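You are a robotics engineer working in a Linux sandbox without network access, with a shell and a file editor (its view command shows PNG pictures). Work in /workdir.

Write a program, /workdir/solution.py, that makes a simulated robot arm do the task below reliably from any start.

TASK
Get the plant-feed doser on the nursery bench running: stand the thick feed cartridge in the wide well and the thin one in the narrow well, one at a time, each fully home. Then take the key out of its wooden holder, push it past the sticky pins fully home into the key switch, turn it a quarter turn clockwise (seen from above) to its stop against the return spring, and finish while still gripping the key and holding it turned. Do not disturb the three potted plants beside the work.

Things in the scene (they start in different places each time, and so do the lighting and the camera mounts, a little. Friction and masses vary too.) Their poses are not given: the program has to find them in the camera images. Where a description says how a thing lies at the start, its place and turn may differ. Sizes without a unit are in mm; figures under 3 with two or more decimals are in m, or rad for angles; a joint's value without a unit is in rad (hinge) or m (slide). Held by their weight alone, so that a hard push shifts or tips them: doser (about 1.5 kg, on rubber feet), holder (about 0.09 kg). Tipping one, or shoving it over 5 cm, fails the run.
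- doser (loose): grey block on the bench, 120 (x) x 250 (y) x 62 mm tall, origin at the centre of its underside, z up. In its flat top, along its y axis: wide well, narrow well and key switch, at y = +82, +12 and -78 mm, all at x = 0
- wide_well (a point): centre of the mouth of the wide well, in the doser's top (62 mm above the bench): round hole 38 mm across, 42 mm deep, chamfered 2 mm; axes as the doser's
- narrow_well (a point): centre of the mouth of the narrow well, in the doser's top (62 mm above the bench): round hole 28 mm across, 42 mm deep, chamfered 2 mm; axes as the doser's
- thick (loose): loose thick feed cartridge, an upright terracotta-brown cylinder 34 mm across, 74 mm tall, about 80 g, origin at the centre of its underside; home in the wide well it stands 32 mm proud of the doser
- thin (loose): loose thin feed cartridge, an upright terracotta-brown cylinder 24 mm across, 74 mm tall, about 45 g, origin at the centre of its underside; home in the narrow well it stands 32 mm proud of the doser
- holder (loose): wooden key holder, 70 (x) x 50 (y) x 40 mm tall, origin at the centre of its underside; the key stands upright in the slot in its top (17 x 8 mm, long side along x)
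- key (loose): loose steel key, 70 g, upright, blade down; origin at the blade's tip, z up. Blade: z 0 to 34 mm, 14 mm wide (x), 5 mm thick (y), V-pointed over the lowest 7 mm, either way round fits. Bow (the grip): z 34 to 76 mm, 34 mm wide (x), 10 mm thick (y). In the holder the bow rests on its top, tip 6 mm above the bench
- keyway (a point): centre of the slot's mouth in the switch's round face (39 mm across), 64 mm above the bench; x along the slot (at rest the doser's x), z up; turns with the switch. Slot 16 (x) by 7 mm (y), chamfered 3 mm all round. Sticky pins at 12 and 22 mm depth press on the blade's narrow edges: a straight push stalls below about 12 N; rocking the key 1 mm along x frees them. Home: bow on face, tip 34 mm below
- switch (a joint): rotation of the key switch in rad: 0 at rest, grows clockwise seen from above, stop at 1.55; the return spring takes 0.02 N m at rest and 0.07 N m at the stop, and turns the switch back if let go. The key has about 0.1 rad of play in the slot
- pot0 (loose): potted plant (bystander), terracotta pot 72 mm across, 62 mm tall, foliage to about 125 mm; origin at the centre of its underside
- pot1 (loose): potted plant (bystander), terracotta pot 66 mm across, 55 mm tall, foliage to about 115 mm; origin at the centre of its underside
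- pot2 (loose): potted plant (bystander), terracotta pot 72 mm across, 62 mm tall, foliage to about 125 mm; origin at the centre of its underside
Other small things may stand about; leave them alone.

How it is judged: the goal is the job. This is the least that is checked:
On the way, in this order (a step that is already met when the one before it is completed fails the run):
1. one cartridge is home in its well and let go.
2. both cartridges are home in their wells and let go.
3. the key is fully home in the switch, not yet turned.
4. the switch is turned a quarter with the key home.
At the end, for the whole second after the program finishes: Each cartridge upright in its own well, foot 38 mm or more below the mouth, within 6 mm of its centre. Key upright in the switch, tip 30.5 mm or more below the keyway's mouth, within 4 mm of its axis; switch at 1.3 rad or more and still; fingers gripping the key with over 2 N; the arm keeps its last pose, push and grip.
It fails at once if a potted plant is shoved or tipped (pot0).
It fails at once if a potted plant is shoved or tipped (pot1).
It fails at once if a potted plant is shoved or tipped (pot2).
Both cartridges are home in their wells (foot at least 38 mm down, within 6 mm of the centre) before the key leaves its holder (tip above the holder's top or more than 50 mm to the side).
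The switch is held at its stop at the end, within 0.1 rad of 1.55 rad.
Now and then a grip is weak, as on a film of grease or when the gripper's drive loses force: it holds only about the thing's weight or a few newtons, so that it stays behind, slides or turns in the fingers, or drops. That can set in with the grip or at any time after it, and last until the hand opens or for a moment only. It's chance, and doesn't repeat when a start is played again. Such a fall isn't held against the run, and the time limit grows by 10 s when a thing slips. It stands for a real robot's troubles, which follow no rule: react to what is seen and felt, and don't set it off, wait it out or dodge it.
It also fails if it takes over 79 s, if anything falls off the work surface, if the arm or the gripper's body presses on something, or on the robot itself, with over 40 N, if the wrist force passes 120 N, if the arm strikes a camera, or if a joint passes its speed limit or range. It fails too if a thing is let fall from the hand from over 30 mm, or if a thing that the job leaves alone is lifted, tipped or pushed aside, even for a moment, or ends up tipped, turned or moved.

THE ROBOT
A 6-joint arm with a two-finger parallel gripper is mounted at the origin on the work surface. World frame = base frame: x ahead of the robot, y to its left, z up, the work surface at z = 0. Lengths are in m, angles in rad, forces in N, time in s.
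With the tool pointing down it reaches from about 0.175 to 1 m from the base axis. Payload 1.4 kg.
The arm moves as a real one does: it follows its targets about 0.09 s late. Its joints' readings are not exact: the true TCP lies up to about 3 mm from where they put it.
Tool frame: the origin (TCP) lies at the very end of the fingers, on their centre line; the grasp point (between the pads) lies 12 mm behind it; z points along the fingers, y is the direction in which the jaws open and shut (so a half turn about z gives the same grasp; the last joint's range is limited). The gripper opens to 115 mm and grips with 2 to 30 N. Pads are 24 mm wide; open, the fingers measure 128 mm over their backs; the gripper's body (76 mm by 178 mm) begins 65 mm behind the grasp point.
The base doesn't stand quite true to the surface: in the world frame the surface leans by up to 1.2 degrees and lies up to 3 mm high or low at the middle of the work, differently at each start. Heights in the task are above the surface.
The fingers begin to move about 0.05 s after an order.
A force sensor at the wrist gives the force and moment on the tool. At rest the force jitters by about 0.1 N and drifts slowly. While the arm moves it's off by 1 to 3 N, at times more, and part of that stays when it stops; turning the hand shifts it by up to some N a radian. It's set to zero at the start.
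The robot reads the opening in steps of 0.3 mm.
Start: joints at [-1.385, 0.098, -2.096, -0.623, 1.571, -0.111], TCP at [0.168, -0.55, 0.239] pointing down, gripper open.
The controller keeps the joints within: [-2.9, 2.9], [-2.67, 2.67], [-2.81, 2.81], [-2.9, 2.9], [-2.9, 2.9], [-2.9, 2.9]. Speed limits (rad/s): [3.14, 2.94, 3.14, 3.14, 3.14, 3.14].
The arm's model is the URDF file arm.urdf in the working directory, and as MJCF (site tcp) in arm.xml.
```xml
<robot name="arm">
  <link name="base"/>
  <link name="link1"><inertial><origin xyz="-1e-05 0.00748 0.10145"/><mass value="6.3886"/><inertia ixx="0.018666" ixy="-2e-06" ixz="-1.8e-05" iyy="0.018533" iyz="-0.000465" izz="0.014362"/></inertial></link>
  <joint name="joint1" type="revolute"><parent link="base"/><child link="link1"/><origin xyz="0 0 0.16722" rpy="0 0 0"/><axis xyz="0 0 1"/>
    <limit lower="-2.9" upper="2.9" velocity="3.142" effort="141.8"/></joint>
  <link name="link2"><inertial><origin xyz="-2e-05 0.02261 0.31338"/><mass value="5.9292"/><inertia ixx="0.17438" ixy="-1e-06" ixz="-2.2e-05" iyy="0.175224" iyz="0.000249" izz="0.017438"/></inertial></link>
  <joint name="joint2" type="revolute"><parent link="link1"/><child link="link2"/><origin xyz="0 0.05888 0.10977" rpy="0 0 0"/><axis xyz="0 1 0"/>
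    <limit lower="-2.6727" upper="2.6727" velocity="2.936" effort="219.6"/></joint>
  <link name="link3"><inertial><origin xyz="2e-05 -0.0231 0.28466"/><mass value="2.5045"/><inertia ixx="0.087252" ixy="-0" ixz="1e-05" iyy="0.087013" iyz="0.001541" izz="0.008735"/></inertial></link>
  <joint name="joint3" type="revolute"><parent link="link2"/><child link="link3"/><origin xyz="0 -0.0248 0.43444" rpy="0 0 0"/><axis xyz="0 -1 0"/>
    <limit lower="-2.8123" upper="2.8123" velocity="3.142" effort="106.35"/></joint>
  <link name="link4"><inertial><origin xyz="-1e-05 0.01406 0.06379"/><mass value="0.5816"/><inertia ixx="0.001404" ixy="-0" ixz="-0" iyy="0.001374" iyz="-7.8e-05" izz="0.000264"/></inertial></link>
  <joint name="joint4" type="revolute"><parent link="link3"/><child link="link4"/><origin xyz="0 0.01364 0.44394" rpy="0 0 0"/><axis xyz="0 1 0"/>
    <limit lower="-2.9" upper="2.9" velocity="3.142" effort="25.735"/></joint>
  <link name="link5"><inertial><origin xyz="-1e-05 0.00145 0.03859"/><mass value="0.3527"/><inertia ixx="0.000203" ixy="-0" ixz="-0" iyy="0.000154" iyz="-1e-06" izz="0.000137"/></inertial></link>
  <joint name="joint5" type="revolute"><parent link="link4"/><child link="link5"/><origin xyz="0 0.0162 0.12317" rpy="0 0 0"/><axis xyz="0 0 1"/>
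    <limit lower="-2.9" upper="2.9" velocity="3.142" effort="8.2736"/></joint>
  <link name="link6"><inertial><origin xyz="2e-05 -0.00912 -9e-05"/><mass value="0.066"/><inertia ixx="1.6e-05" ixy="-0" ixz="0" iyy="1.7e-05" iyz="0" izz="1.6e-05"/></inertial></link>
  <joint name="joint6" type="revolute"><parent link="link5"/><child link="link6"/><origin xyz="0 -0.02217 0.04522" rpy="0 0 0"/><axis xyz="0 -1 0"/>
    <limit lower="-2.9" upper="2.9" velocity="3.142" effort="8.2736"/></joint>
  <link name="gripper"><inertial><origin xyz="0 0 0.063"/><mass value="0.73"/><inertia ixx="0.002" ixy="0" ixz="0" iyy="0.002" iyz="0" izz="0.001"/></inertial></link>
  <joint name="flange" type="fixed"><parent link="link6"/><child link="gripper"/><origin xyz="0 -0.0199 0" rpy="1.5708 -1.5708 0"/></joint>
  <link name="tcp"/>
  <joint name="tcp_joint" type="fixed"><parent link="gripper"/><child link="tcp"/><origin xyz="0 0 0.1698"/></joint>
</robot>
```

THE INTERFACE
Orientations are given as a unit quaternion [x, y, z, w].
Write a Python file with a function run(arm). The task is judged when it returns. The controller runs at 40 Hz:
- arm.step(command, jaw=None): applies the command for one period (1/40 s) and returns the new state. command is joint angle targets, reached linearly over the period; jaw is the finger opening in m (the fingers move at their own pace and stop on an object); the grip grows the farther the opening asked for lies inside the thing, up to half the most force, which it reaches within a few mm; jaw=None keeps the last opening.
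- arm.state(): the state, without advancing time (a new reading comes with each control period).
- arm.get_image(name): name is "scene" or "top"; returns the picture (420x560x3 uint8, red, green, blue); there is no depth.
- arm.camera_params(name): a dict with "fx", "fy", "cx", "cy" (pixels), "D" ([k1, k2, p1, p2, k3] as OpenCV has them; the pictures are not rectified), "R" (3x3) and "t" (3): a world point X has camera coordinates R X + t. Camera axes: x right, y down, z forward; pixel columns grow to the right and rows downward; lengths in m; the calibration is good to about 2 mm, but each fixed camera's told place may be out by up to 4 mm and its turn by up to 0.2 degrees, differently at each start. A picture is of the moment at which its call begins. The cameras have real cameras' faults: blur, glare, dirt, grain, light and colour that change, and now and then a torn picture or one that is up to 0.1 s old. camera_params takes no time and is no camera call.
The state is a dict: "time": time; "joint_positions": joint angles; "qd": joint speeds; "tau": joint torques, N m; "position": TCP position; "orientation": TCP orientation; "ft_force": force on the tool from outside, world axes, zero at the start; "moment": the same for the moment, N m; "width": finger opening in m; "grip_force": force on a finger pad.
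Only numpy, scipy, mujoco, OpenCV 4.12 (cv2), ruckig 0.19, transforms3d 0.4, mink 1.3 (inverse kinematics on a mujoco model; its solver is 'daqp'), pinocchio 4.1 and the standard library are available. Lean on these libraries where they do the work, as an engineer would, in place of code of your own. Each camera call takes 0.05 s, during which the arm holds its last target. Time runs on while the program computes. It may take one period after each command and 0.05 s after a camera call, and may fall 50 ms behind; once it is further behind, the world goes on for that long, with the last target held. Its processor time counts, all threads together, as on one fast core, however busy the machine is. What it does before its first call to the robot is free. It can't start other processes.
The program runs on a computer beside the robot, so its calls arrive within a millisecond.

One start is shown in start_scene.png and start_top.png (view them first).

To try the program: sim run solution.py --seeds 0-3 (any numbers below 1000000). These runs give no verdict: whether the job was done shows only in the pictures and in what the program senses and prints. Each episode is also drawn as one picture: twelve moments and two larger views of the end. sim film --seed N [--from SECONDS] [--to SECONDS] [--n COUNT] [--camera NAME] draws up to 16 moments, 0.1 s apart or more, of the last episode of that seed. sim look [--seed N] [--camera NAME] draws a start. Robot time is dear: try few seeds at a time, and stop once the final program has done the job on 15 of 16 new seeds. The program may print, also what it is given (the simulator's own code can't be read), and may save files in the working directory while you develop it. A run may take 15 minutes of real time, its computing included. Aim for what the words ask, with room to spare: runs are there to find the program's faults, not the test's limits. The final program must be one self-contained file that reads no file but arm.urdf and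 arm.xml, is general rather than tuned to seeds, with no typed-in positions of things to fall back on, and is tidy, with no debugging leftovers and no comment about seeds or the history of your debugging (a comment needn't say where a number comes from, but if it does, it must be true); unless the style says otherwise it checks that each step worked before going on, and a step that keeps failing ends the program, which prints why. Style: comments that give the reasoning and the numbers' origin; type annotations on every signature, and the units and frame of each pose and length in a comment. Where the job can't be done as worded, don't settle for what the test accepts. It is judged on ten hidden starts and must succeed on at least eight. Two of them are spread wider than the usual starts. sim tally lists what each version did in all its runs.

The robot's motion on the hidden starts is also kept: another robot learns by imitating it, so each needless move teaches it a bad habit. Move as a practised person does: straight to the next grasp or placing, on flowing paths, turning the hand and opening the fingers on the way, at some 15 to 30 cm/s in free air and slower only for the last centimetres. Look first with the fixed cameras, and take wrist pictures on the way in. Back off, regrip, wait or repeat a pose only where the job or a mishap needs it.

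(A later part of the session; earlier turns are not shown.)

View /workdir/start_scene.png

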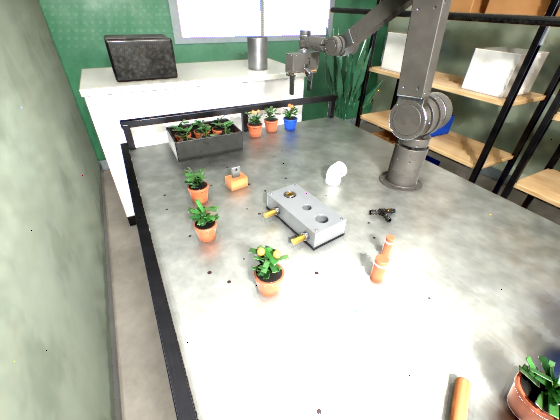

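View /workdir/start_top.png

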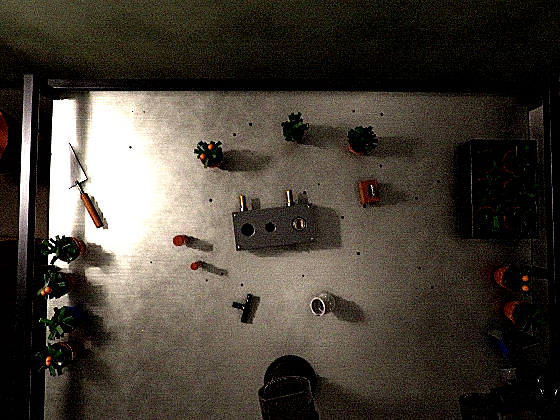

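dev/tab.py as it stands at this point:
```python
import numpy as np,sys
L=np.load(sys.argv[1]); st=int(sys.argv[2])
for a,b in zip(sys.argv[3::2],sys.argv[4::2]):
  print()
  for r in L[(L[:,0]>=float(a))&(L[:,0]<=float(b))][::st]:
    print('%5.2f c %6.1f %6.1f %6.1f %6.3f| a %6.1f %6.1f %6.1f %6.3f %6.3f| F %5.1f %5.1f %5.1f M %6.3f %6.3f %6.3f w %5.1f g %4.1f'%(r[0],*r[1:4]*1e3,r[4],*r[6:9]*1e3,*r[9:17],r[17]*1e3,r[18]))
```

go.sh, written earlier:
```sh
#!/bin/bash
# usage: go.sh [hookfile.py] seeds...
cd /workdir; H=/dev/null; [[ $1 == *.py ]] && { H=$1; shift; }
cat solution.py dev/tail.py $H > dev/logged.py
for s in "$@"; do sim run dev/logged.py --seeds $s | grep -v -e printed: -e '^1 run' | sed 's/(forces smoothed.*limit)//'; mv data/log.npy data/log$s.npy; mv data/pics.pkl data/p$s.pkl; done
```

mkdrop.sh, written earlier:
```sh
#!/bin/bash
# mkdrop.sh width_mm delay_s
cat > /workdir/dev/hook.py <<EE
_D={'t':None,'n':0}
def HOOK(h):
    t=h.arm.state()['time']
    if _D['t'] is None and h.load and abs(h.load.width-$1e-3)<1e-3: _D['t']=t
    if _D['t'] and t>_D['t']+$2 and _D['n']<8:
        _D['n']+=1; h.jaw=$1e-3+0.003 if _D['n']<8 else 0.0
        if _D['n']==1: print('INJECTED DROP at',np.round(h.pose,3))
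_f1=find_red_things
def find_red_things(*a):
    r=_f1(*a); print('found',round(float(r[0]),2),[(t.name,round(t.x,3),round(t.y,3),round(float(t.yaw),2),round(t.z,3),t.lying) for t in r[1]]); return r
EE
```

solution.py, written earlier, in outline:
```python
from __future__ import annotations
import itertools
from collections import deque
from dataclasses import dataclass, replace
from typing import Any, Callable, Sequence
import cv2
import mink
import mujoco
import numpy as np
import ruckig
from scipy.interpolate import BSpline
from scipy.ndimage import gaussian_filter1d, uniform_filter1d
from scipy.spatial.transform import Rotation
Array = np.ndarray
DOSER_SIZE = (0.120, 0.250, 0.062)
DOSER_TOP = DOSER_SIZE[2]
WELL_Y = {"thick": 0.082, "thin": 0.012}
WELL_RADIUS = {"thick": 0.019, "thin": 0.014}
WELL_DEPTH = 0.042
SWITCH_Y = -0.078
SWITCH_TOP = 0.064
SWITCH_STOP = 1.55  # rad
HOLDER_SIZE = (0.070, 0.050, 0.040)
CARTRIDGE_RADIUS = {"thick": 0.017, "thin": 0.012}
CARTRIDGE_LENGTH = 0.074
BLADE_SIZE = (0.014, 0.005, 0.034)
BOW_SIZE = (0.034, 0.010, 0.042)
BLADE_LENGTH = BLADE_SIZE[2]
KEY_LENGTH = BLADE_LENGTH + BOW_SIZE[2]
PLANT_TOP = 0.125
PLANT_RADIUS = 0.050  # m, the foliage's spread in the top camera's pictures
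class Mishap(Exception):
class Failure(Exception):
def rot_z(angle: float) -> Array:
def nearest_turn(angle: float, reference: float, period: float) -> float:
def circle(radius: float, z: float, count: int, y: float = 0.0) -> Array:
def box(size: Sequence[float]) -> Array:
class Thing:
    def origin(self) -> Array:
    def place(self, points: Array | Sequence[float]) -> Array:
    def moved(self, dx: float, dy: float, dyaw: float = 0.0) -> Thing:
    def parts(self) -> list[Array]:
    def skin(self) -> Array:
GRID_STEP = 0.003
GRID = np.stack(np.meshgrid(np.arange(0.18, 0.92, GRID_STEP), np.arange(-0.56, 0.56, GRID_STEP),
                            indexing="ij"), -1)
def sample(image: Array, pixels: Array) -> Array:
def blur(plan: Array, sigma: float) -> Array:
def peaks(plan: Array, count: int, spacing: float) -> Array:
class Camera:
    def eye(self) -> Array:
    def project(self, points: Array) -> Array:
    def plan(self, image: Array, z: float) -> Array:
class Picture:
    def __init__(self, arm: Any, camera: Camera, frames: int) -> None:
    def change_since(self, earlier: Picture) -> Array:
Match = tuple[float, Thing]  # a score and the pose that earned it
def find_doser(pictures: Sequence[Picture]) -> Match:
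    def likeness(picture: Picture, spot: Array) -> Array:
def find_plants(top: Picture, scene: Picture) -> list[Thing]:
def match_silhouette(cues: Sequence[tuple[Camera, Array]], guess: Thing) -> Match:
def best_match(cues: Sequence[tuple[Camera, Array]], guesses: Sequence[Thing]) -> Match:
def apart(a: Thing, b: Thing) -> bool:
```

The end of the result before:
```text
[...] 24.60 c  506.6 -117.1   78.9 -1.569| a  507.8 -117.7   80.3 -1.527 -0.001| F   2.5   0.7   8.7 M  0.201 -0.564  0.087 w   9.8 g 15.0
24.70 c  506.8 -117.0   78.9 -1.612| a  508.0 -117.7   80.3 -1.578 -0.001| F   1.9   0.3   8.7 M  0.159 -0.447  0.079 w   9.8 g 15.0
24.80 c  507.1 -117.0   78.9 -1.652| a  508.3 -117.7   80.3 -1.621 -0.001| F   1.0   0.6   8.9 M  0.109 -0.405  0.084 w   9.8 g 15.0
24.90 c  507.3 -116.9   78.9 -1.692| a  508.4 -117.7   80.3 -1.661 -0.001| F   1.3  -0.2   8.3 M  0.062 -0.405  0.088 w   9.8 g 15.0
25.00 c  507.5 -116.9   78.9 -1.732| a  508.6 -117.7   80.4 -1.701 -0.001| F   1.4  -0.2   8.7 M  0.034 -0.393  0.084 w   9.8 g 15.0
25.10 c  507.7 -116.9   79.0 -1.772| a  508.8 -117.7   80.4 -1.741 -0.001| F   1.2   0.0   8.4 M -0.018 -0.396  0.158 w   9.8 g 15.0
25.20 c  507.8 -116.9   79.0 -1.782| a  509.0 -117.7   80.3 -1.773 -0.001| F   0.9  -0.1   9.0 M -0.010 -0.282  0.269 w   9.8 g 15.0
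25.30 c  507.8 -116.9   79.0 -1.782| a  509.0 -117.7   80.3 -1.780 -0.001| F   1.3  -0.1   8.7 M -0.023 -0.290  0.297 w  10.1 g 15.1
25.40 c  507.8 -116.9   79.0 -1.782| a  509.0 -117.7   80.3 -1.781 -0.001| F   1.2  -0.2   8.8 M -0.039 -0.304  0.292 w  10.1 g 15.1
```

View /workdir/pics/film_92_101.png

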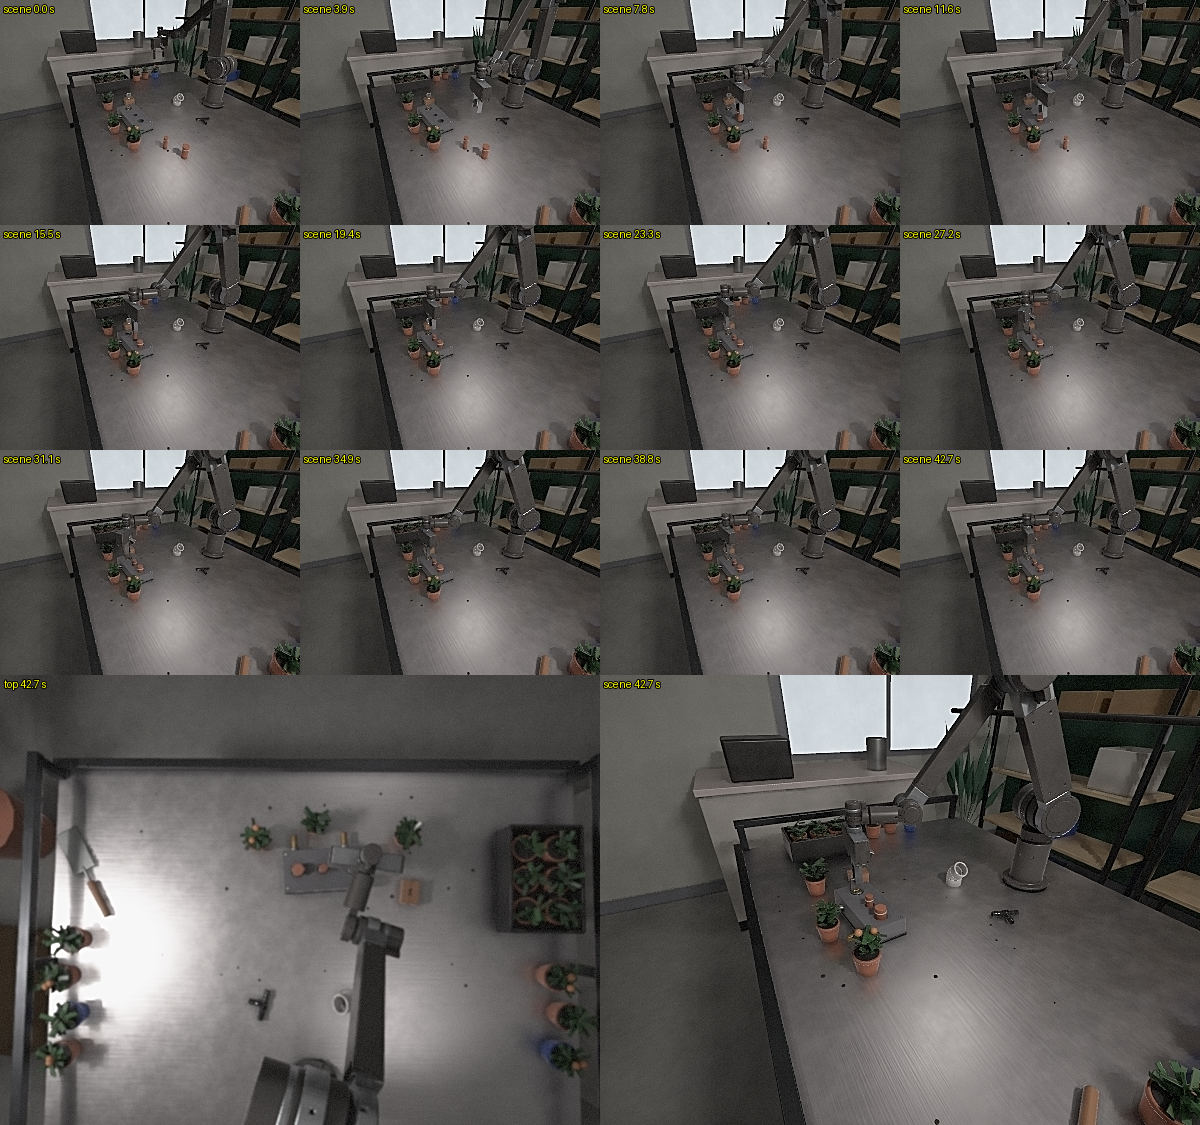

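```bash
cd /workdir; python - <<'E'
import sys,pickle; sys.path.insert(0,'.')
import solution as S, numpy as np, mujoco
d=pickle.load(open('data/p101.pkl','rb')); P=d['pics']
class Fake:
    i=0
    def state(s): return P[min(s.i,len(P)-1)][1]
    def camera_params(s,n): return d['cam'][n]
    def get_image(s,n): s.i+=1; return P[s.i-1][2]
j=S.Job(Fake(),mujoco.MjModel.from_xml_path('arm.xml'))
print(j.home('key'),j.home('thin'),j.home('thick'),j.things['key'],sep='\n')
E
python dev/tab.py data/log101.npy 1 10.89 10.92 18.54 18.57 20.5 20.52 23.06 23.09 23.91 23.94; python dev/tab.py data/log101.npy 4 35.3 38
```

```text
Thing(name='key', x=np.float64(0.6521112976819635), y=np.float64(-0.118984200690535), yaw=np.float64(0.07361710762986928), z=0.03, lying=False)
Thing(name='thin', x=np.float64(0.6454917408688624), y=np.float64(-0.029227967104236814), yaw=np.float64(0.07361710762986928), z=0.019999999999999997, lying=False)
Thing(name='thick', x=np.float64(0.6403431966808949), y=np.float64(0.04058243679621735), yaw=np.float64(0.07361710762986928), z=0.019999999999999997, lying=False)
Thing(name='key', x=np.float64(0.5827497413620821), y=np.float64(-0.29004978276691085), yaw=np.float64(-0.09567153037639667), z=0.005999999999999998, lying=False)

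10.91 c  637.7   38.0   70.4  0.074| a  639.0   38.0   71.6  0.074 -0.005| F  -3.0  -1.0   8.2 M  0.051  0.431 -0.029 w  33.8 g 15.0

18.56 c  643.8  -33.9   69.8  0.074| a  645.0  -33.8   71.1  0.074 -0.004| F  -3.7  -0.3  10.3 M  0.246  0.649 -0.039 w  23.7 g 15.0

20.51 c  583.0 -292.9   56.3 -0.096| a  581.6 -292.1   57.7 -0.096  0.005| F  -0.3  -0.7  -0.8 M  0.023 -0.009 -0.034 w  38.0 g  0.0

23.08 c  651.4 -129.8  112.1  0.074| a  652.2 -130.1  112.8  0.073 -0.003| F  -1.8  -0.5   7.1 M  0.098  0.310 -0.039 w   9.8 g 15.0

23.93 c  651.0 -126.3  112.3  0.074| a  652.0 -126.6  113.0  0.074 -0.004| F  -2.2  -0.7   7.3 M  0.108  0.352 -0.057 w   9.8 g 15.0

35.31 c  644.9 -133.4   67.8  0.074| a  644.8 -133.3   68.6  0.074  0.000| F  -0.6  -2.9   1.0 M -0.362 -0.044 -0.052 w   9.8 g  8.0
35.41 c  644.9 -133.4   67.8  0.074| a  644.5 -132.9   67.2  0.074  0.001| F  -0.3  -0.7   0.1 M  0.040 -0.028 -0.043 w  16.5 g  0.0
35.51 c  644.9 -133.4   67.8  0.074| a  644.4 -132.9   67.0  0.074  0.001| F  -0.6  -0.7   0.1 M  0.028 -0.010 -0.047 w  31.1 g  0.0
35.61 c  644.9 -133.4   68.2  0.074| a  644.4 -133.0   67.0  0.074  0.001| F  -0.5  -0.8   0.0 M  0.028 -0.018 -0.046 w  37.2 g  0.0
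35.71 c  644.9 -133.4   70.9  0.074| a  644.4 -133.1   67.4  0.074  0.001| F  -0.5  -0.9  -0.2 M  0.019 -0.028 -0.040 w  37.8 g  0.0
35.81 c  644.9 -133.4   77.2  0.074| a  644.0 -133.0   70.2  0.074  0.003| F  -0.4  -1.1  -0.3 M  0.028 -0.009 -0.047 w  38.0 g  0.0
35.91 c  644.9 -133.4   84.5  0.074| a  644.2 -133.2   77.5  0.074  0.002| F  -0.7  -0.7  -0.5 M  0.029 -0.013 -0.048 w  38.0 g  0.0
36.01 c  644.8 -133.3   90.0  0.074| a  644.7 -133.5   86.3  0.074 -0.001| F  -0.6  -0.6   0.0 M  0.035 -0.007 -0.061 w  38.0 g  0.0
36.11 c  644.8 -133.3   92.0  0.074| a  645.4 -133.8   92.6  0.074 -0.003| F  -0.3  -1.3   0.2 M  0.036 -0.010 -0.055 w  38.0 g  0.0
36.21 c  644.8 -133.3   92.0  0.074| a  645.4 -133.8   93.8  0.073 -0.003| F  -0.5  -0.9  -0.1 M  0.034 -0.011 -0.054 w  34.6 g  0.0
36.31 c  644.8 -133.3   92.0  0.074| a  645.1 -133.7   93.1  0.073 -0.002| F  -0.5  -0.8  -0.2 M  0.035 -0.005 -0.044 w  20.7 g  0.0
36.41 c  644.8 -133.3   92.0  0.074| a  645.0 -133.7   92.5  0.073 -0.001| F  -1.3  -0.8   3.4 M  0.071  0.137 -0.044 w   9.8 g 15.0
36.51 c  644.8 -133.3   89.9  0.074| a  645.4 -133.8   92.4  0.073 -0.002| F  -2.3  -1.0   7.5 M  0.120  0.316 -0.047 w   9.8 g 15.0
36.61 c  646.2 -133.2   87.6  0.074| a  645.8 -133.8   90.9  0.073 -0.002| F  -0.7  -0.9   1.4 M -0.032 -0.030 -0.039 w   9.8 g  6.6
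36.71 c  645.7 -133.3   84.2  0.074| a  645.9 -133.4   86.9  0.073  0.001| F  -0.3  -0.9   0.4 M -0.011 -0.011 -0.042 w   9.8 g  5.9
36.81 c  644.8 -133.3   81.6  0.074| a  645.7 -133.4   83.2  0.073  0.001| F  -0.3  -2.0   0.2 M -0.130 -0.047 -0.046 w  10.1 g  5.9
36.91 c  644.8 -133.5   79.8  0.074| a  644.8 -133.3   80.6  0.074  0.001| F  -0.3  -3.3   0.7 M -0.465 -0.062 -0.052 w  10.1 g  5.9
37.01 c  644.8 -133.7   78.3  0.074| a  644.9 -133.3   79.3  0.074  0.001| F  -0.6  -2.9   0.6 M -0.363 -0.036 -0.055 w  10.1 g  5.9
37.11 c  644.8 -133.8   76.8  0.074| a  645.0 -133.4   78.1  0.074 -0.000| F  -0.5  -2.2   0.6 M -0.236 -0.035 -0.049 w  10.1 g  5.9
37.21 c  644.8 -133.8   75.3  0.074| a  645.0 -133.4   76.7  0.074 -0.000| F  -0.4  -1.5   0.6 M -0.114 -0.027 -0.043 w  10.1 g  5.9
37.31 c  644.8 -133.8   73.8  0.074| a  645.0 -133.4   75.1  0.074 -0.000| F  -0.6  -1.2   0.6 M -0.015 -0.016 -0.050 w   9.8 g  5.9
37.41 c  644.8 -133.8   72.3  0.074| a  644.9 -133.4   73.5  0.074 -0.000| F  -0.8  -0.7   0.6 M  0.033 -0.021 -0.035 w   9.8 g  5.9
37.51 c  644.8 -133.8   70.8  0.074| a  644.8 -133.5   71.9  0.074  0.000| F  -0.7  -0.8   0.5 M  0.087 -0.014 -0.042 w   9.8 g  5.9
37.61 c  644.8 -133.8   69.3  0.074| a  644.8 -133.5   70.4  0.074  0.000| F  -0.5  -0.6   0.5 M  0.081 -0.010 -0.045 w   9.8 g  5.9
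37.71 c  644.8 -133.8   67.8  0.074| a  644.8 -133.6   68.9  0.074 -0.000| F  -0.4  -0.8   0.4 M  0.086 -0.008 -0.039 w   9.8 g  5.9
37.81 c  644.8 -133.8   67.8  0.074| a  644.6 -133.7   67.5  0.074  0.001| F  -0.6  -0.9  -0.2 M  0.040 -0.018 -0.045 w  13.3 g  0.0
37.91 c  644.8 -133.8   67.8  0.074| a  644.5 -133.7   67.3  0.074  0.001| F  -0.4  -1.1   0.3 M  0.031 -0.024 -0.050 w  27.1 g  0.0
```

```bash
cd /workdir && wc -l solution.py && sed -n 1,620p solution.py
```

```bash
cd /workdir && sed -n '620,1000p' solution.py
```

```bash
cd /workdir && sed -n '1000,1400p' solution.py; cat dev/go.sh dev/tail.py dev/hookA.py dev/hookB.py dev/ed.py dev/mkdrop.sh
```

```text
1261 solution.py
"""Load the plant-feed doser with its two cartridges, then insert its key and hold it turned.

The two fixed cameras give the bench plane and every pose in one joint edge fit. What is
left of the camera and arm errors (some mm, against 2 mm of play in a well) is taken out by
looking at the cartridge in the fingers, and in the end by the wrist force sensor.

Units: m, rad, s, N and N m; image lengths in pixels (px). Frames:
  bench  the robot's base frame, tilted and shifted slightly so that z = 0 is the bench top.
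         Everything is in this frame unless a comment says otherwise.
  hand   origin at the TCP, z from the fingertips back to the wrist, y the way the jaws move.
  thing  origin under a thing's middle, axes as in the task. A thing that has fallen over
         has x running from its foot (or tip) to its top.
A hand pose is [x, y, z, yaw, lean]: the TCP's place, a turn about the bench's z, then one
about the hand's y. At lean 0 the fingers point straight down.
"""

from __future__ import annotations

import itertools
from collections import deque
from dataclasses import dataclass, replace
from typing import Any, Callable, Sequence

import cv2
import mink
import mujoco
import numpy as np
import ruckig
from scipy.interpolate import BSpline
from scipy.ndimage import gaussian_filter1d, uniform_filter1d
from scipy.spatial.transform import Rotation

Array = np.ndarray

# Sizes from the task (m), each in its thing's own frame.
DOSER_SIZE = (0.120, 0.250, 0.062)
DOSER_TOP = DOSER_SIZE[2]
WELL_Y = {"thick": 0.082, "thin": 0.012}
WELL_RADIUS = {"thick": 0.019, "thin": 0.014}
WELL_DEPTH = 0.042
SWITCH_Y = -0.078
SWITCH_TOP = 0.064
SWITCH_STOP = 1.55  # rad
HOLDER_SIZE = (0.070, 0.050, 0.040)
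CARTRIDGE_RADIUS = {"thick": 0.017, "thin": 0.012}
CARTRIDGE_LENGTH = 0.074
BLADE_SIZE = (0.014, 0.005, 0.034)
BOW_SIZE = (0.034, 0.010, 0.042)
BLADE_LENGTH = BLADE_SIZE[2]
KEY_LENGTH = BLADE_LENGTH + BOW_SIZE[2]
PLANT_TOP = 0.125
PLANT_RADIUS = 0.050  # m, the foliage's spread in the top camera's pictures


class Mishap(Exception):
    """A step went wrong in a way that another try may mend."""


class Failure(Exception):
    """The job cannot go on."""


# ---------------------------------------------------------------------------- geometry


def rot_z(angle: float) -> Array:
    """Rotation matrix for `angle` (rad) about z."""
    c, s = np.cos(angle), np.sin(angle)
    return np.array([[c, -s, 0.0], [s, c, 0.0], [0.0, 0.0, 1.0]])


def nearest_turn(angle: float, reference: float, period: float) -> float:
    """The equivalent of `angle`, modulo `period`, that is closest to `reference` (all rad)."""
    return reference + (angle - reference + period / 2) % period - period / 2


def circle(radius: float, z: float, count: int, y: float = 0.0) -> Array:
    """Points (m), anticlockwise, on a level circle about (0, y, z)."""
    a = np.arange(count) * 2 * np.pi / count
    return np.c_[radius * np.cos(a), y + radius * np.sin(a), np.full(count, z)]


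def box(size: Sequence[float]) -> Array:
    """Corners (m) of a box standing on the origin: four below, anticlockwise, then four above."""
    foot = np.array([[1, 1, 0], [-1, 1, 0], [-1, -1, 0], [1, -1, 0]]) * np.array(size) / 2
    return np.vstack([foot, foot + [0, 0, size[2]]])


@dataclass(frozen=True)
class Thing:
    """Where something rests: its origin (m) and yaw (rad) in the bench frame."""

    name: str
    x: float
    y: float
    yaw: float = 0.0
    z: float = 0.0
    lying: bool = False

    @property
    def origin(self) -> Array:
        """The thing's origin (m, bench frame)."""
        return np.array([self.x, self.y, self.z])

    def place(self, points: Array | Sequence[float]) -> Array:
        """Map points (m) from the thing's frame to the bench frame."""
        return np.asarray(points) @ rot_z(self.yaw).T + self.origin

    def moved(self, dx: float, dy: float, dyaw: float = 0.0) -> Thing:
        """The same thing, shifted (m) and turned (rad) in the bench frame."""
        return replace(self, x=self.x + dx, y=self.y + dy, yaw=self.yaw + dyaw)

    def parts(self) -> list[Array]:
        """The corners (m, thing frame) of the convex parts that a camera sees."""
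        if self.name in CARTRIDGE_RADIUS:
            # Its coloured outline was measured to lie this far inside the nominal cylinder.
            radius = CARTRIDGE_RADIUS[self.name]
            ends = (0.0013, CARTRIDGE_LENGTH - 0.0004)
            body = np.vstack([circle(radius - 0.0007, z, 24) for z in ends])
            if self.lying:
                body = np.c_[body[:, 2] - CARTRIDGE_LENGTH / 2, body[:, 1], radius - body[:, 0]]
            return [body]
        if self.name == "key":
            parts = [box(BLADE_SIZE), box(BOW_SIZE) + [0, 0, BLADE_LENGTH]]
            if self.lying:
                parts = [p[:, [2, 0, 1]] + [-KEY_LENGTH / 2, 0, BOW_SIZE[1] / 2] for p in parts]
            return parts
        return [box(DOSER_SIZE if self.name == "doser" else HOLDER_SIZE)]

    def skin(self) -> Array:
        """Points (m, bench frame) on the thing, close enough together to steer round."""
        if self.name == "plant":
            rings = [circle(PLANT_RADIUS, z, 16) for z in (0.06, 0.09, PLANT_TOP)]
            return self.place(np.vstack([*rings, circle(PLANT_RADIUS / 2, PLANT_TOP, 6)]))
        corners = np.vstack(self.parts())
        if self.name in CARTRIDGE_RADIUS:
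            return self.place(corners[::3])
        low, high = corners.min(0), corners.max(0)
        xs, ys = (np.linspace(low[i], high[i], int((high[i] - low[i]) / 0.02) + 2) for i in (0, 1))
        return self.place([[x, y, high[2]] for x in xs for y in ys])


# ---------------------------------------------------------------------------- pictures

# The part of the bench that the arm works on is searched on this grid of (x, y) (m).
GRID_STEP = 0.003
GRID = np.stack(np.meshgrid(np.arange(0.18, 0.92, GRID_STEP), np.arange(-0.56, 0.56, GRID_STEP),
                            indexing="ij"), -1)


def sample(image: Array, pixels: Array) -> Array:
    """The image's values at a 2-D array of (column, row) positions (px)."""
    return cv2.remap(image, pixels.astype(np.float32), None, cv2.INTER_LINEAR,
                     borderMode=cv2.BORDER_REPLICATE)


def blur(plan: Array, sigma: float) -> Array:
    """Smooth a map on GRID by `sigma` (m)."""
    return cv2.GaussianBlur(plan, (0, 0), sigma / GRID_STEP)


def peaks(plan: Array, count: int, spacing: float) -> Array:
    """The (x, y) (m) of the highest peaks of a map on GRID, each alone in a `spacing` square."""
    size = int(spacing / GRID_STEP) | 1
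    i, j = np.nonzero(plan == cv2.dilate(plan, np.ones((size, size), np.uint8)))
    best = np.argsort(-plan[i, j])[:count]
    return GRID[i[best], j[best]]


@dataclass
class Camera:
    """A fixed camera: a point X (m) has camera coordinates R X + t.

    X is in the base frame as the robot reports it, and in the bench frame once calibrated.
    """

    name: str
    params: dict[str, Any]
    R: Array
    t: Array

    @property
    def eye(self) -> Array:
        """The camera's place (m)."""
        return -self.R.T @ self.t

    def project(self, points: Array) -> Array:
        """Pixels (column, row) of points (m), by OpenCV's lens model.

        cv2.projectPoints also works out a Jacobian, which is too slow for whole grids.
        """
        p = points @ self.R.T + self.t
        x, y = p[..., 0] / p[..., 2], p[..., 1] / p[..., 2]
        k1, k2, p1, p2, k3 = self.params["D"]
        r2 = x * x + y * y
        gain = 1 + r2 * (k1 + r2 * (k2 + r2 * k3))
        u = x * gain + 2 * p1 * x * y + p2 * (r2 + 2 * x * x)
        v = y * gain + p1 * (r2 + 2 * y * y) + 2 * p2 * x * y
        return np.stack([self.params["fx"] * u + self.params["cx"],
                         self.params["fy"] * v + self.params["cy"]], -1)

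    def plan(self, image: Array, z: float) -> Array:
        """The image as a map on GRID, true for whatever is at height `z` (m)."""
        return sample(image, self.project(np.dstack([GRID, np.full(GRID.shape[:2], z)])))


class Picture:
    """A few frames of one camera, merged, white-balanced and split into the cues used here."""

    def __init__(self, arm: Any, camera: Camera, frames: int) -> None:
        self.camera = camera
        states, images = zip(*[(arm.state(), arm.get_image(camera.name)) for _ in range(frames)])
        self.state, stack = states[frames // 2], np.array(images)  # the robot's state midway
        # Leaving out each pixel's extremes discards a torn or stale frame; the mean cuts grain.
        rgb = (stack.sum(0, dtype=np.float32) - stack.max(0) - stack.min(0)) / (frames - 2)
        # Most of any 80 px square is grey, so its median colour is the light's (or white, in glare).
        light = cv2.medianBlur(rgb[::4, ::4].astype(np.uint8), 21).astype(np.float32) + 5
        cast = cv2.GaussianBlur(light / light.mean(2, keepdims=True), (0, 0), 2)
        r, g, b = cv2.split(rgb / cv2.resize(cast, rgb.shape[1::-1]))
        self.grey = (r + g + b) / 3
        self.log = cv2.GaussianBlur(np.log(self.grey + 10), (0, 0), 0.7)
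        self.chroma = r - (g + b) / 2  # blind to shadows on grey, so good for outlines
        level = cv2.GaussianBlur(self.grey, (0, 0), 0.8) + 15
        self.red = cv2.GaussianBlur(self.chroma, (0, 0), 0.8) / level
        self.green = cv2.GaussianBlur(g - (r + b) / 2, (0, 0), 0.8) / level

    def change_since(self, earlier: Picture) -> Array:
        """How much each pixel's brightness has changed, apart from broad changes of light."""
        change = self.log - earlier.log
        broad = cv2.medianBlur(cv2.resize(change, None, fx=1 / 8, fy=1 / 8), 5)
        return np.abs(change - cv2.resize(broad, change.shape[::-1]))


# ---------------------------------------------------------------------------- finding things


Match = tuple[float, Thing]  # a score and the pose that earned it


def find_doser(pictures: Sequence[Picture]) -> Match:
    """Score and rough pose of the best match to two dark wells and a busy switch on a plain lid.

    The doser's outline is not used here, as it can be as grey as the bench.
    """
    wide = np.vstack([circle(r, DOSER_TOP, 8, WELL_Y["thick"]) for r in (0.006, 0.014)])
    narrow = np.vstack([circle(r, DOSER_TOP, 8, WELL_Y["thin"]) for r in (0.004, 0.009)])
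    switch = np.vstack([circle(r, DOSER_TOP, 8, SWITCH_Y) for r in (0.002, 0.008, 0.014, 0.021)])
    lid = np.vstack([circle(0.029, DOSER_TOP, 16, WELL_Y["thick"]),
                     circle(0.024, DOSER_TOP, 16, WELL_Y["thin"]),
                     circle(0.032, DOSER_TOP, 16, SWITCH_Y),
                     [[x, y, DOSER_TOP] for x in (-0.045, 0.045) for y in np.linspace(-0.1, 0.1, 9)]])
    trend = np.c_[np.ones(len(lid)), lid[:, :2], lid[:, 1] ** 2]  # glare shades the lid smoothly
    detrend = np.eye(len(lid)) - trend @ np.linalg.pinv(trend)
    about_wide_well = np.vstack([wide, narrow, switch, lid]) - [0, WELL_Y["thick"], 0]
    yaws = np.radians(np.arange(-180, 180, 2))
    turned = np.array([about_wide_well @ rot_z(yaw).T for yaw in yaws])

    def likeness(picture: Picture, spot: Array) -> Array:
        """The score for each yaw, with the wide well at (x, y) (m)."""
        seen = sample(picture.log, picture.camera.project(turned + [*spot, 0]))
        in_wide, in_narrow, on_switch, on_lid = np.split(seen, [16, 32, 64], 1)
        darkness = np.minimum(on_lid[:, :16].mean(1) - in_wide.mean(1),
                              on_lid[:, 16:32].mean(1) - in_narrow.mean(1))
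        return np.sqrt(np.maximum(darkness, 0) * on_switch.std(1)) / ((on_lid @ detrend).std(1) + 0.03)

    # The wide well is a dark disc in an evenly lighter ring. Either camera may see it best.
    radius = GRID_STEP * np.hypot(*np.mgrid[-11:12, -11:12])
    disc, ring = (area / np.float32(area.sum()) for area in (radius < 0.017, (radius > 0.022) & (radius < 0.032)))
    found = []
    for picture in pictures:
        plan = picture.camera.plan(picture.log, DOSER_TOP)
        around = cv2.filter2D(plan, -1, ring)
        unevenness = np.sqrt(np.maximum(cv2.filter2D(plan ** 2, -1, ring) - around ** 2, 0))
        for spot in peaks((around - cv2.filter2D(plan, -1, disc)) / (unevenness + 0.1), 12, 0.04):
            score = sum(likeness(other, spot) for other in pictures)
            yaw = yaws[score.argmax()]
            found.append((score.max(), Thing("doser", *(spot - rot_z(yaw)[:2, 1] * WELL_Y["thick"]), yaw)))
    return max(found, key=lambda match: match[0])


def find_plants(top: Picture, scene: Picture) -> list[Thing]:
    """The three places with green above terracotta from the side and a dark crown from above."""
    leaves = blur(scene.camera.plan(scene.green, 0.09), 0.015)
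    pot = blur(scene.camera.plan(scene.red, 0.025), 0.015)
    above = top.camera.plan(top.log, 0.08)
    crown = blur(above, 0.06) - blur(above, 0.018) + 2 * blur(top.camera.plan(top.green, 0.09), 0.018)
    score = np.maximum(leaves, 0) * np.sqrt(np.maximum(pot, 0.02)) * np.maximum(crown, 0.02)
    return [Thing("plant", *spot) for spot in peaks(score, 3, 0.12)]


def match_silhouette(cues: Sequence[tuple[Camera, Array]], guess: Thing) -> Match:
    """Slide a thing up to 24 mm to where its silhouette best fits each camera's cue image.

    The score is the correlation, averaged over the cameras.
    """
    shifts = np.stack(np.meshgrid(*[np.arange(-8, 9) * 0.003] * 2, [0.0]), -1).reshape(-1, 3)
    parts = [guess.place(part) for part in guess.parts()]
    for part in parts:
        if guess.z > 0:  # whatever is sunk in the doser is hidden
            part[:, 2] = np.maximum(part[:, 2], DOSER_TOP)
    middle = np.vstack(parts).mean(0)
    score = np.zeros(len(shifts))
    for camera, image in cues:
        slides = camera.project(middle + shifts) - camera.project(middle)
        reach = int(np.abs(slides).max()) + 2
        outlines = [camera.project(part) for part in parts]
        low = np.floor(np.vstack(outlines).min(0)) - 4
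        size = (np.ceil(np.vstack(outlines).max(0)) + 5 - low).astype(int)
        mask = np.zeros(size[::-1] * 4, np.float32)  # drawn 4 times too large, for soft edges
        for outline in outlines:
            cv2.fillConvexPoly(mask, cv2.convexHull(np.round((outline - low) * 4 + 1.5).astype(np.int32)), 1)
        mask = cv2.GaussianBlur(cv2.resize(mask, size, interpolation=cv2.INTER_AREA), (0, 0), 0.8)
        patch = cv2.getRectSubPix(image, size + 2 * reach, low + (size - 1) / 2)
        fit = cv2.matchTemplate(patch, mask, cv2.TM_CCOEFF_NORMED)
        fit = (fit + cv2.dilate(fit, None)) / 2  # the cameras may disagree by a pixel
        score += sample(fit, (slides + reach)[None])[0] / len(cues)
    return score.max(), guess.moved(*shifts[score.argmax(), :2])


def best_match(cues: Sequence[tuple[Camera, Array]], guesses: Sequence[Thing]) -> Match:
    """The best of `match_silhouette` over several guesses."""
    return max((match_silhouette(cues, guess) for guess in guesses), key=lambda match: match[0])
< truncated lines 324-352 >
..., []
    scores, things = zip(*max(choices, key=lambda choice: sum(match[0] for match in choice)))
    return min(scores), list(things)


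def standing_guesses(name: str, spot: Array) -> list[Thing]:
    """The ways in which a cartridge or the holder can stand on the bench at (x, y) (m)."""
    return [Thing(name, *spot, np.radians(yaw)) for yaw in (range(-90, 90, 12) if name == "holder" else [0])]


def top_end_first(pictures: Sequence[Picture], cartridge: Thing) -> Thing:
    """Turn a lying cartridge's frame so that x points to its top, the end with the white band."""
    radius = CARTRIDGE_RADIUS[cartridge.name]
    back = [[[sign * x, y, 1.9 * radius] for x in np.linspace(0.014, 0.028, 8) for y in (-0.004, 0, 0.004)]
            for sign in (1, -1)]
    ahead, behind = sum(sample(p.red, p.camera.project(cartridge.place(back))).mean(1) for p in pictures)
    return cartridge if ahead < behind else cartridge.moved(0, 0, np.pi)


# ---------------------------------------------------------------------------- sub-pixel fitting


@dataclass
class Contour:
    """Points about 2 px apart on a thing's edges, as one picture should show them."""

    image: Array
    points: Array  # m, thing frame
    tangents: Array  # unit vectors, thing frame
    signed: Array  # True where the image is known to be brighter on the tangent's right
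    project: Callable[[Array, Array], Array]  # (fit parameters, points) -> px
    accuracy: float = 0.12  # px, how far the contour as a whole is trusted

    def only(self, keep: Array) -> Contour:
        """The contour without the points where `keep` is False."""
        return replace(self, points=self.points[keep], tangents=self.tangents[keep], signed=self.signed[keep])

    def measure(self, x: Array, reach: float) -> tuple[Array, Array, Array]:
        """The image edge within `reach` (px) of each point: its place (px), normal and weight."""
        pixels = self.project(x, self.points)
        along = self.project(x, self.points + 1e-4 * self.tangents) - pixels
        along /= np.linalg.norm(along, axis=1, keepdims=True)
        normals = np.c_[-along[:, 1], along[:, 0]]
        s = np.arange(-reach - 1, reach + 1.01, 1 / 8)
        lines = pixels[:, None] + s[:, None] * normals[:, None]
        profile = np.mean([sample(self.image, lines + k * along[:, None]) for k in (-1, 0, 1)], 0)
        slope, s = 8 * gaussian_filter1d(profile, 4.0, order=1)[:, 7:-7], s[8:-8]
        slope = np.where(self.signed[:, None], slope, np.abs(slope))
        inner = slope[:, 1:-1]
        ridge = np.where((inner >= slope[:, :-2]) & (inner > slope[:, 2:]), np.maximum(inner, 0), 0)
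        best = (ridge * np.exp(-0.5 * (s / reach) ** 2)).argmax(1)
        strength = ridge[np.arange(len(best)), best]
        # Edges fainter than 5 grey levels a pixel may be grain, even if there are no better ones.
        weights = np.minimum(strength / max(np.percentile(strength, 70), 5.0), 1.0)
        return pixels + s[best, None] * normals, normals, weights


def trace(camera: Camera, thing: Thing, starts: Array, ends: Array) -> tuple[Array, Array, Array]:
    """Cut segments (m, thing frame) into pieces of 2 px: their middles, tangents and segments."""
    lengths = np.linalg.norm(camera.project(thing.place(ends)) - camera.project(thing.place(starts)), axis=1)
    counts = np.maximum(np.round(lengths / 2).astype(int), 1)
    segment = np.repeat(np.arange(len(counts)), counts)
    fraction = np.concatenate([(np.arange(n) + 0.5) / n for n in counts])
    span = (ends - starts)[segment]
    return starts[segment] + fraction[:, None] * span, span / np.linalg.norm(span, axis=1)[:, None], segment


def red_contour(picture: Picture, thing: Thing, project: Callable[[Array, Array], Array]) -> Contour:
    """The outline of a cartridge or of the holder, which are redder than what is around them."""
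    corners = thing.parts()[0]
    pixels = picture.camera.project(thing.place(corners)).astype(np.float32)
    hull = cv2.convexHull(pixels, clockwise=False, returnPoints=False)[:, 0]
    points, tangents, _ = trace(picture.camera, thing, corners[hull], corners[np.roll(hull, -1)])
    return Contour(picture.chroma, points, tangents, np.ones(len(points), bool), project)


def doser_contour(picture: Picture, doser: Thing, project: Callable[[Array, Array], Array]) -> Contour:
    """The rims of the wells and those edges of the lid that hide their side from the camera.

    Where the side shows, the lid's edge is faint or has a second edge close by.
    """
    lid = box(DOSER_SIZE)[4:]
    following = np.roll(lid, -1, 0)
    sight = (picture.camera.eye - doser.origin) @ rot_z(doser.yaw) - lid
    clean = (np.cross(following - lid, [0, 0, 1]) * sight).sum(1) < 0.002
    # A well's edge shows near the outside of its 2 mm chamfer.
    rims = [circle(WELL_RADIUS[name] + 0.0017, DOSER_TOP, 20, y) for name, y in WELL_Y.items()]
    starts = np.vstack([lid[clean], *rims])
    ends = np.vstack([following[clean], *(np.roll(rim, -1, 0) for rim in rims)])
    points, tangents, segment = trace(picture.camera, doser, starts, ends)
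    shade = 16 * np.sqrt(picture.grey + 8)  # evens out contrast between light and shadow
    return Contour(shade, points, tangents, segment >= clean.sum(), project, accuracy=0.08)


def fit_contours(contours_at: Callable[[Array], list[Contour]], sigma: Array) -> Array:
    """The parameters that lay the contours on the image edges, given priors of 0 +- `sigma`.

    Edges are searched anew, ever closer to the model, before each Gauss-Newton step.
    """
    x = np.zeros(len(sigma))
    for reach in (3.5, 3.0, 2.0, 2.0, 1.5, 1.5):
        rows, misses = [np.diag(1 / sigma)], [-x / sigma]
        for contour in contours_at(x):
            if not len(contour.points):
                continue
            seen, normals, weights = contour.measure(x, reach)
            trials = np.array([contour.project(x + dx, contour.points)
                               for dx in np.vstack([np.zeros(len(x)), 1e-6 * np.eye(len(x))])])
            miss = ((seen - trials[0]) * normals).sum(1)
            jacobian = ((trials[1:] - trials[0]) * normals).sum(2).T / 1e-6
            # Outliers fade. Errors along a contour are alike, so more points don't add trust.
            weights = weights / np.hypot(1, miss / (0.4 * reach)) / (contour.accuracy * np.sqrt(len(miss) / 2))
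            rows.append(jacobian * weights[:, None])
            misses.append(miss * weights)
        x = x + np.linalg.lstsq(np.vstack(rows), np.concatenate(misses), rcond=None)[0]
    return x


def calibrate(pictures: Sequence[Picture], things: list[Thing]) -> tuple[Array, Array, list[Thing]]:
    """Fit the bench plane, both cameras' errors and the things' poses together.

    Returns the bench frame's rotation and origin (m) in the base frame, and the things in the
    bench frame, to which it also converts the pictures' cameras. The doser must come first.
    """
    pivot = things[0].origin
    # Spreads (m, rad) to suit the task's bounds: the bench's height and lean, each camera's place
    # and turn. The things' poses are left free, but a standing cartridge has no yaw to fit.
    sigma = np.concatenate([[0.002, 0.009, 0.009], *[[0.002] * 3 + [0.0017] * 3] * 2,
                            *([0.02, 0.02, 1e-4 if t.name in CARTRIDGE_RADIUS else 0.3] for t in things)])

    def bench_frame(x: Array) -> tuple[Array, Array]:
        tilt = cv2.Rodrigues(np.array([x[1], x[2], 0.0]))[0]
        return tilt, pivot - tilt @ pivot + [0, 0, x[0]]

    def camera_at(x: Array, k: int) -> Camera:
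        told, (tilt, origin) = pictures[k].camera, bench_frame(x)
        shift, turn = x[3 + 6 * k:9 + 6 * k].reshape(2, 3)
        R = told.R @ cv2.Rodrigues(turn)[0]
        return replace(told, R=R @ tilt, t=R @ (origin - told.eye - shift))

    def thing_at(x: Array, i: int) -> Thing:
        return things[i].moved(*x[15 + 3 * i:18 + 3 * i])

    def contour(x: Array, k: int, i: int) -> Contour:
        outline = doser_contour if i == 0 else red_contour
        return outline(pictures[k], thing_at(x, i), lambda y, p: camera_at(y, k).project(thing_at(y, i).place(p)))

    best = fit_contours(lambda x: [contour(x, k, i) for k in (0, 1) for i in range(len(things))], sigma)
    for k, picture in enumerate(pictures):
        picture.camera = camera_at(best, k)
    return *bench_frame(best), [thing_at(best, i) for i in range(len(things))]


def refine(pictures: Sequence[Picture], thing: Thing) -> Thing:
    """Sharpen the rough pose of a cartridge, with cameras that are already calibrated."""

    def contour(x: Array, picture: Picture) -> Contour:
        return red_contour(picture, thing.moved(*x), lambda y, p: picture.camera.project(thing.moved(*y).place(p)))

    sigma = np.array([0.01, 0.01, 0.2 if thing.lying else 1e-4])
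    return thing.moved(*fit_contours(lambda x: [contour(x, picture) for picture in pictures], sigma))


def locate_foot(picture: Picture, cartridge: Thing, sigma: Sequence[float], hand: Array,
                others: Sequence[Thing]) -> Array:
    """Where an upright cartridge's foot is (m, bench frame), from its lowest 35 mm.

    `cartridge` is the expected pose and `sigma` (m) the doubt along its three axes. Left out is
    what the hand, at pose `hand`, hides from the camera, and what overlaps one of the `others`.
    """
    camera = picture.camera
    contour = red_contour(picture, cartridge, lambda x, p: camera.project(cartridge.place(p + x)))
    points = cartridge.place(contour.points)
    sight_lines = points + np.linspace(0, 0.35, 36)[:, None, None] * (camera.eye - points)
    gap = gaps(hand[None], hand_boxes(0.034), sight_lines.reshape(-1, 3)).reshape(36, -1).min(0)
    keep = (contour.points[:, 2] < 0.035) & (gap > 0.004)
    for other in others:
        hull = cv2.convexHull(camera.project(other.skin()).astype(np.float32))
        keep &= [cv2.pointPolygonTest(hull, pixel, True) < -1.5 for pixel in camera.project(points)]
    return cartridge.place(fit_contours(lambda x: [contour.only(keep)], np.array(sigma)))


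# ---------------------------------------------------------------------------- paths

DT = 1 / 40  # s, the control period
UP = np.array([0.0, 0.0, 1.0, 0.0, 0.0])  # 1 m upward, as a change of hand pose
CRUISE = 0.28  # m/s
CLEARANCE = 0.020  # m, kept from everything on the way


def hand_boxes(opening: float) -> list[Array]:
    """Low and high corners (m, hand frame) of the fingers, the body and the bracket on its side."""
    half = opening / 2 + 0.012
    return [np.array([[-0.012, -half, 0.0], [0.012, half, 0.077]]),
            np.array([[-0.038, -0.089, 0.077], [0.038, 0.089, 0.250]]),
            np.array([[-0.085, -0.030, 0.090], [0.0, 0.030, 0.170]])]


def gaps(poses: Array, boxes: list[Array], points: Array) -> Array:
    """For each hand pose, the distance (m) from each point (m, bench frame) to the hand's boxes."""
    local = (points - poses[:, None, :3]) @ Rotation.from_euler("ZY", poses[:, 3:]).as_matrix()
    return np.min([np.linalg.norm(local - np.clip(local, *corners), axis=2) for corners in boxes], 0)


def arch(start: Array, goal: Array, rise: float, sink: float, boxes: list[Array], obstacles: Array) -> Array:
    """Hand poses along the lowest smooth arch from `start` to `goal` that clears the obstacles.

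    It leaves straight up for `rise` and arrives straight down for `sink` (m).
    """
    first, last = start + rise * UP, goal + sink * UP
    # Where the ends themselves are tight, the arch need only not get tighter.
    needed = np.minimum(CLEARANCE, 0.9 * gaps(np.array([first, last]), boxes, obstacles).min(0))
    heights = (0.025, 0.04, 0.06, 0.08, 0.11, 0.15, 0.20)
    for out, back in sorted(itertools.product(heights if rise else (0.0, *heights), heights), key=sum):
        a, b = first + out * UP, last + back * UP
        bend = (b - a) * min(1 / 3, 0.09 / (np.linalg.norm((b - a)[:3]) + 1e-9))
        spline = BSpline([0, 0, 0, 0, 1, 2, 3, 3, 3, 3], np.array([first, a, a + bend, b - bend, b, last]), 3)
        curve = spline(np.linspace(0, 3, 121))
        if (gaps(curve[::3], boxes, obstacles) >= needed).all():
            return np.vstack([np.linspace(start, first, 10), curve, np.linspace(last, goal, 10)])
    raise Failure("there is no clear path for the hand")


def pace(path: Array, top_speed: float, end_speed: float) -> Array:
    """One hand pose per control period along `path`, from rest to rest.

    The speed (m/s) is held down in bends and eases to `end_speed` before the stop.
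    """
    steps = np.diff(path, axis=0)
    lengths = np.linalg.norm(steps * [1, 1, 1, 0.2, 0.3], axis=1)  # turns count at these levers (m)
    moving = lengths > 1e-7
    if moving.sum() < 2:
        return path[-1:]
    path, steps, lengths = path[np.r_[True, moving]], steps[moving], lengths[moving]
    s = np.cumsum(lengths) - lengths / 2
    curvature = np.linalg.norm(np.gradient(steps[:, :3] / lengths[:, None], s, axis=0), axis=1)
    limit = np.minimum(top_speed, np.sqrt(1.2 / (curvature + 1e-6)))  # 1.2 m/s^2 sideways
    limit[-1] = end_speed
    speed = np.sqrt((limit ** 2 + 2 * 0.5 * np.abs(s[:, None] - s)).min(1))  # 0.5 m/s^2 along
    clock = np.r_[0, np.cumsum(lengths / speed)]
    # Ruckig runs that clock from rest up to real time and back to rest, with limited jerk.
    request, law = ruckig.InputParameter(1), ruckig.Trajectory(1)
    request.current_position, request.target_position = [0.0], [clock[-1]]
    request.max_velocity, request.max_acceleration, request.max_jerk = [1.0], [8.0], [120.0]
    ruckig.Ruckig(1).calculate(request, law)
    ticks = [law.at_time(t)[0][0] for t in np.linspace(0, law.duration, int(law.duration / DT) + 2)[1:]]
    poses = np.array([np.interp(ticks, clock, column) for column in path.T]).T
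    # The arm rings at about 2.3 Hz; a running mean over 0.3 s takes most of that out of the path.
    poses = uniform_filter1d(np.vstack([[path[0]] * 6, poses, [path[-1]] * 6]), 13, axis=0, mode="nearest")
    # Skip the creep at either end, which would only be waiting.
    under_way = np.all([np.abs(poses - end).max(1) > 0.0003 for end in (path[0], path[-1])], 0)
    return np.vstack([poses[under_way], path[-1]])


# ---------------------------------------------------------------------------- the hand

SENSOR_HEIGHT = 0.1698  # m above the TCP: the moment is taken about the flange
FINGER_SPEED = 0.13  # m/s, of the opening, as measured
FIRM_GRIP = 12.0  # N; a sound grip reads 15 N
TOUCH = 2.5  # N, clear of the force sensor's wander in slow motion
BUMP = 12.0  # N, clear of its errors in fast motion
STIFFNESS = 9000.0  # N/m, the arm's, measured pressing down
# Speed per unit of force (m/s per N). With the arm's 0.09 s lag these are stable for its
# measured stiffness: up to 7 N/mm sideways and about 9 N/mm downward.
GIVE_SIDEWAYS = 0.0011
GIVE_DOWNWARD = 0.0008


@dataclass(frozen=True)
class Load:
```

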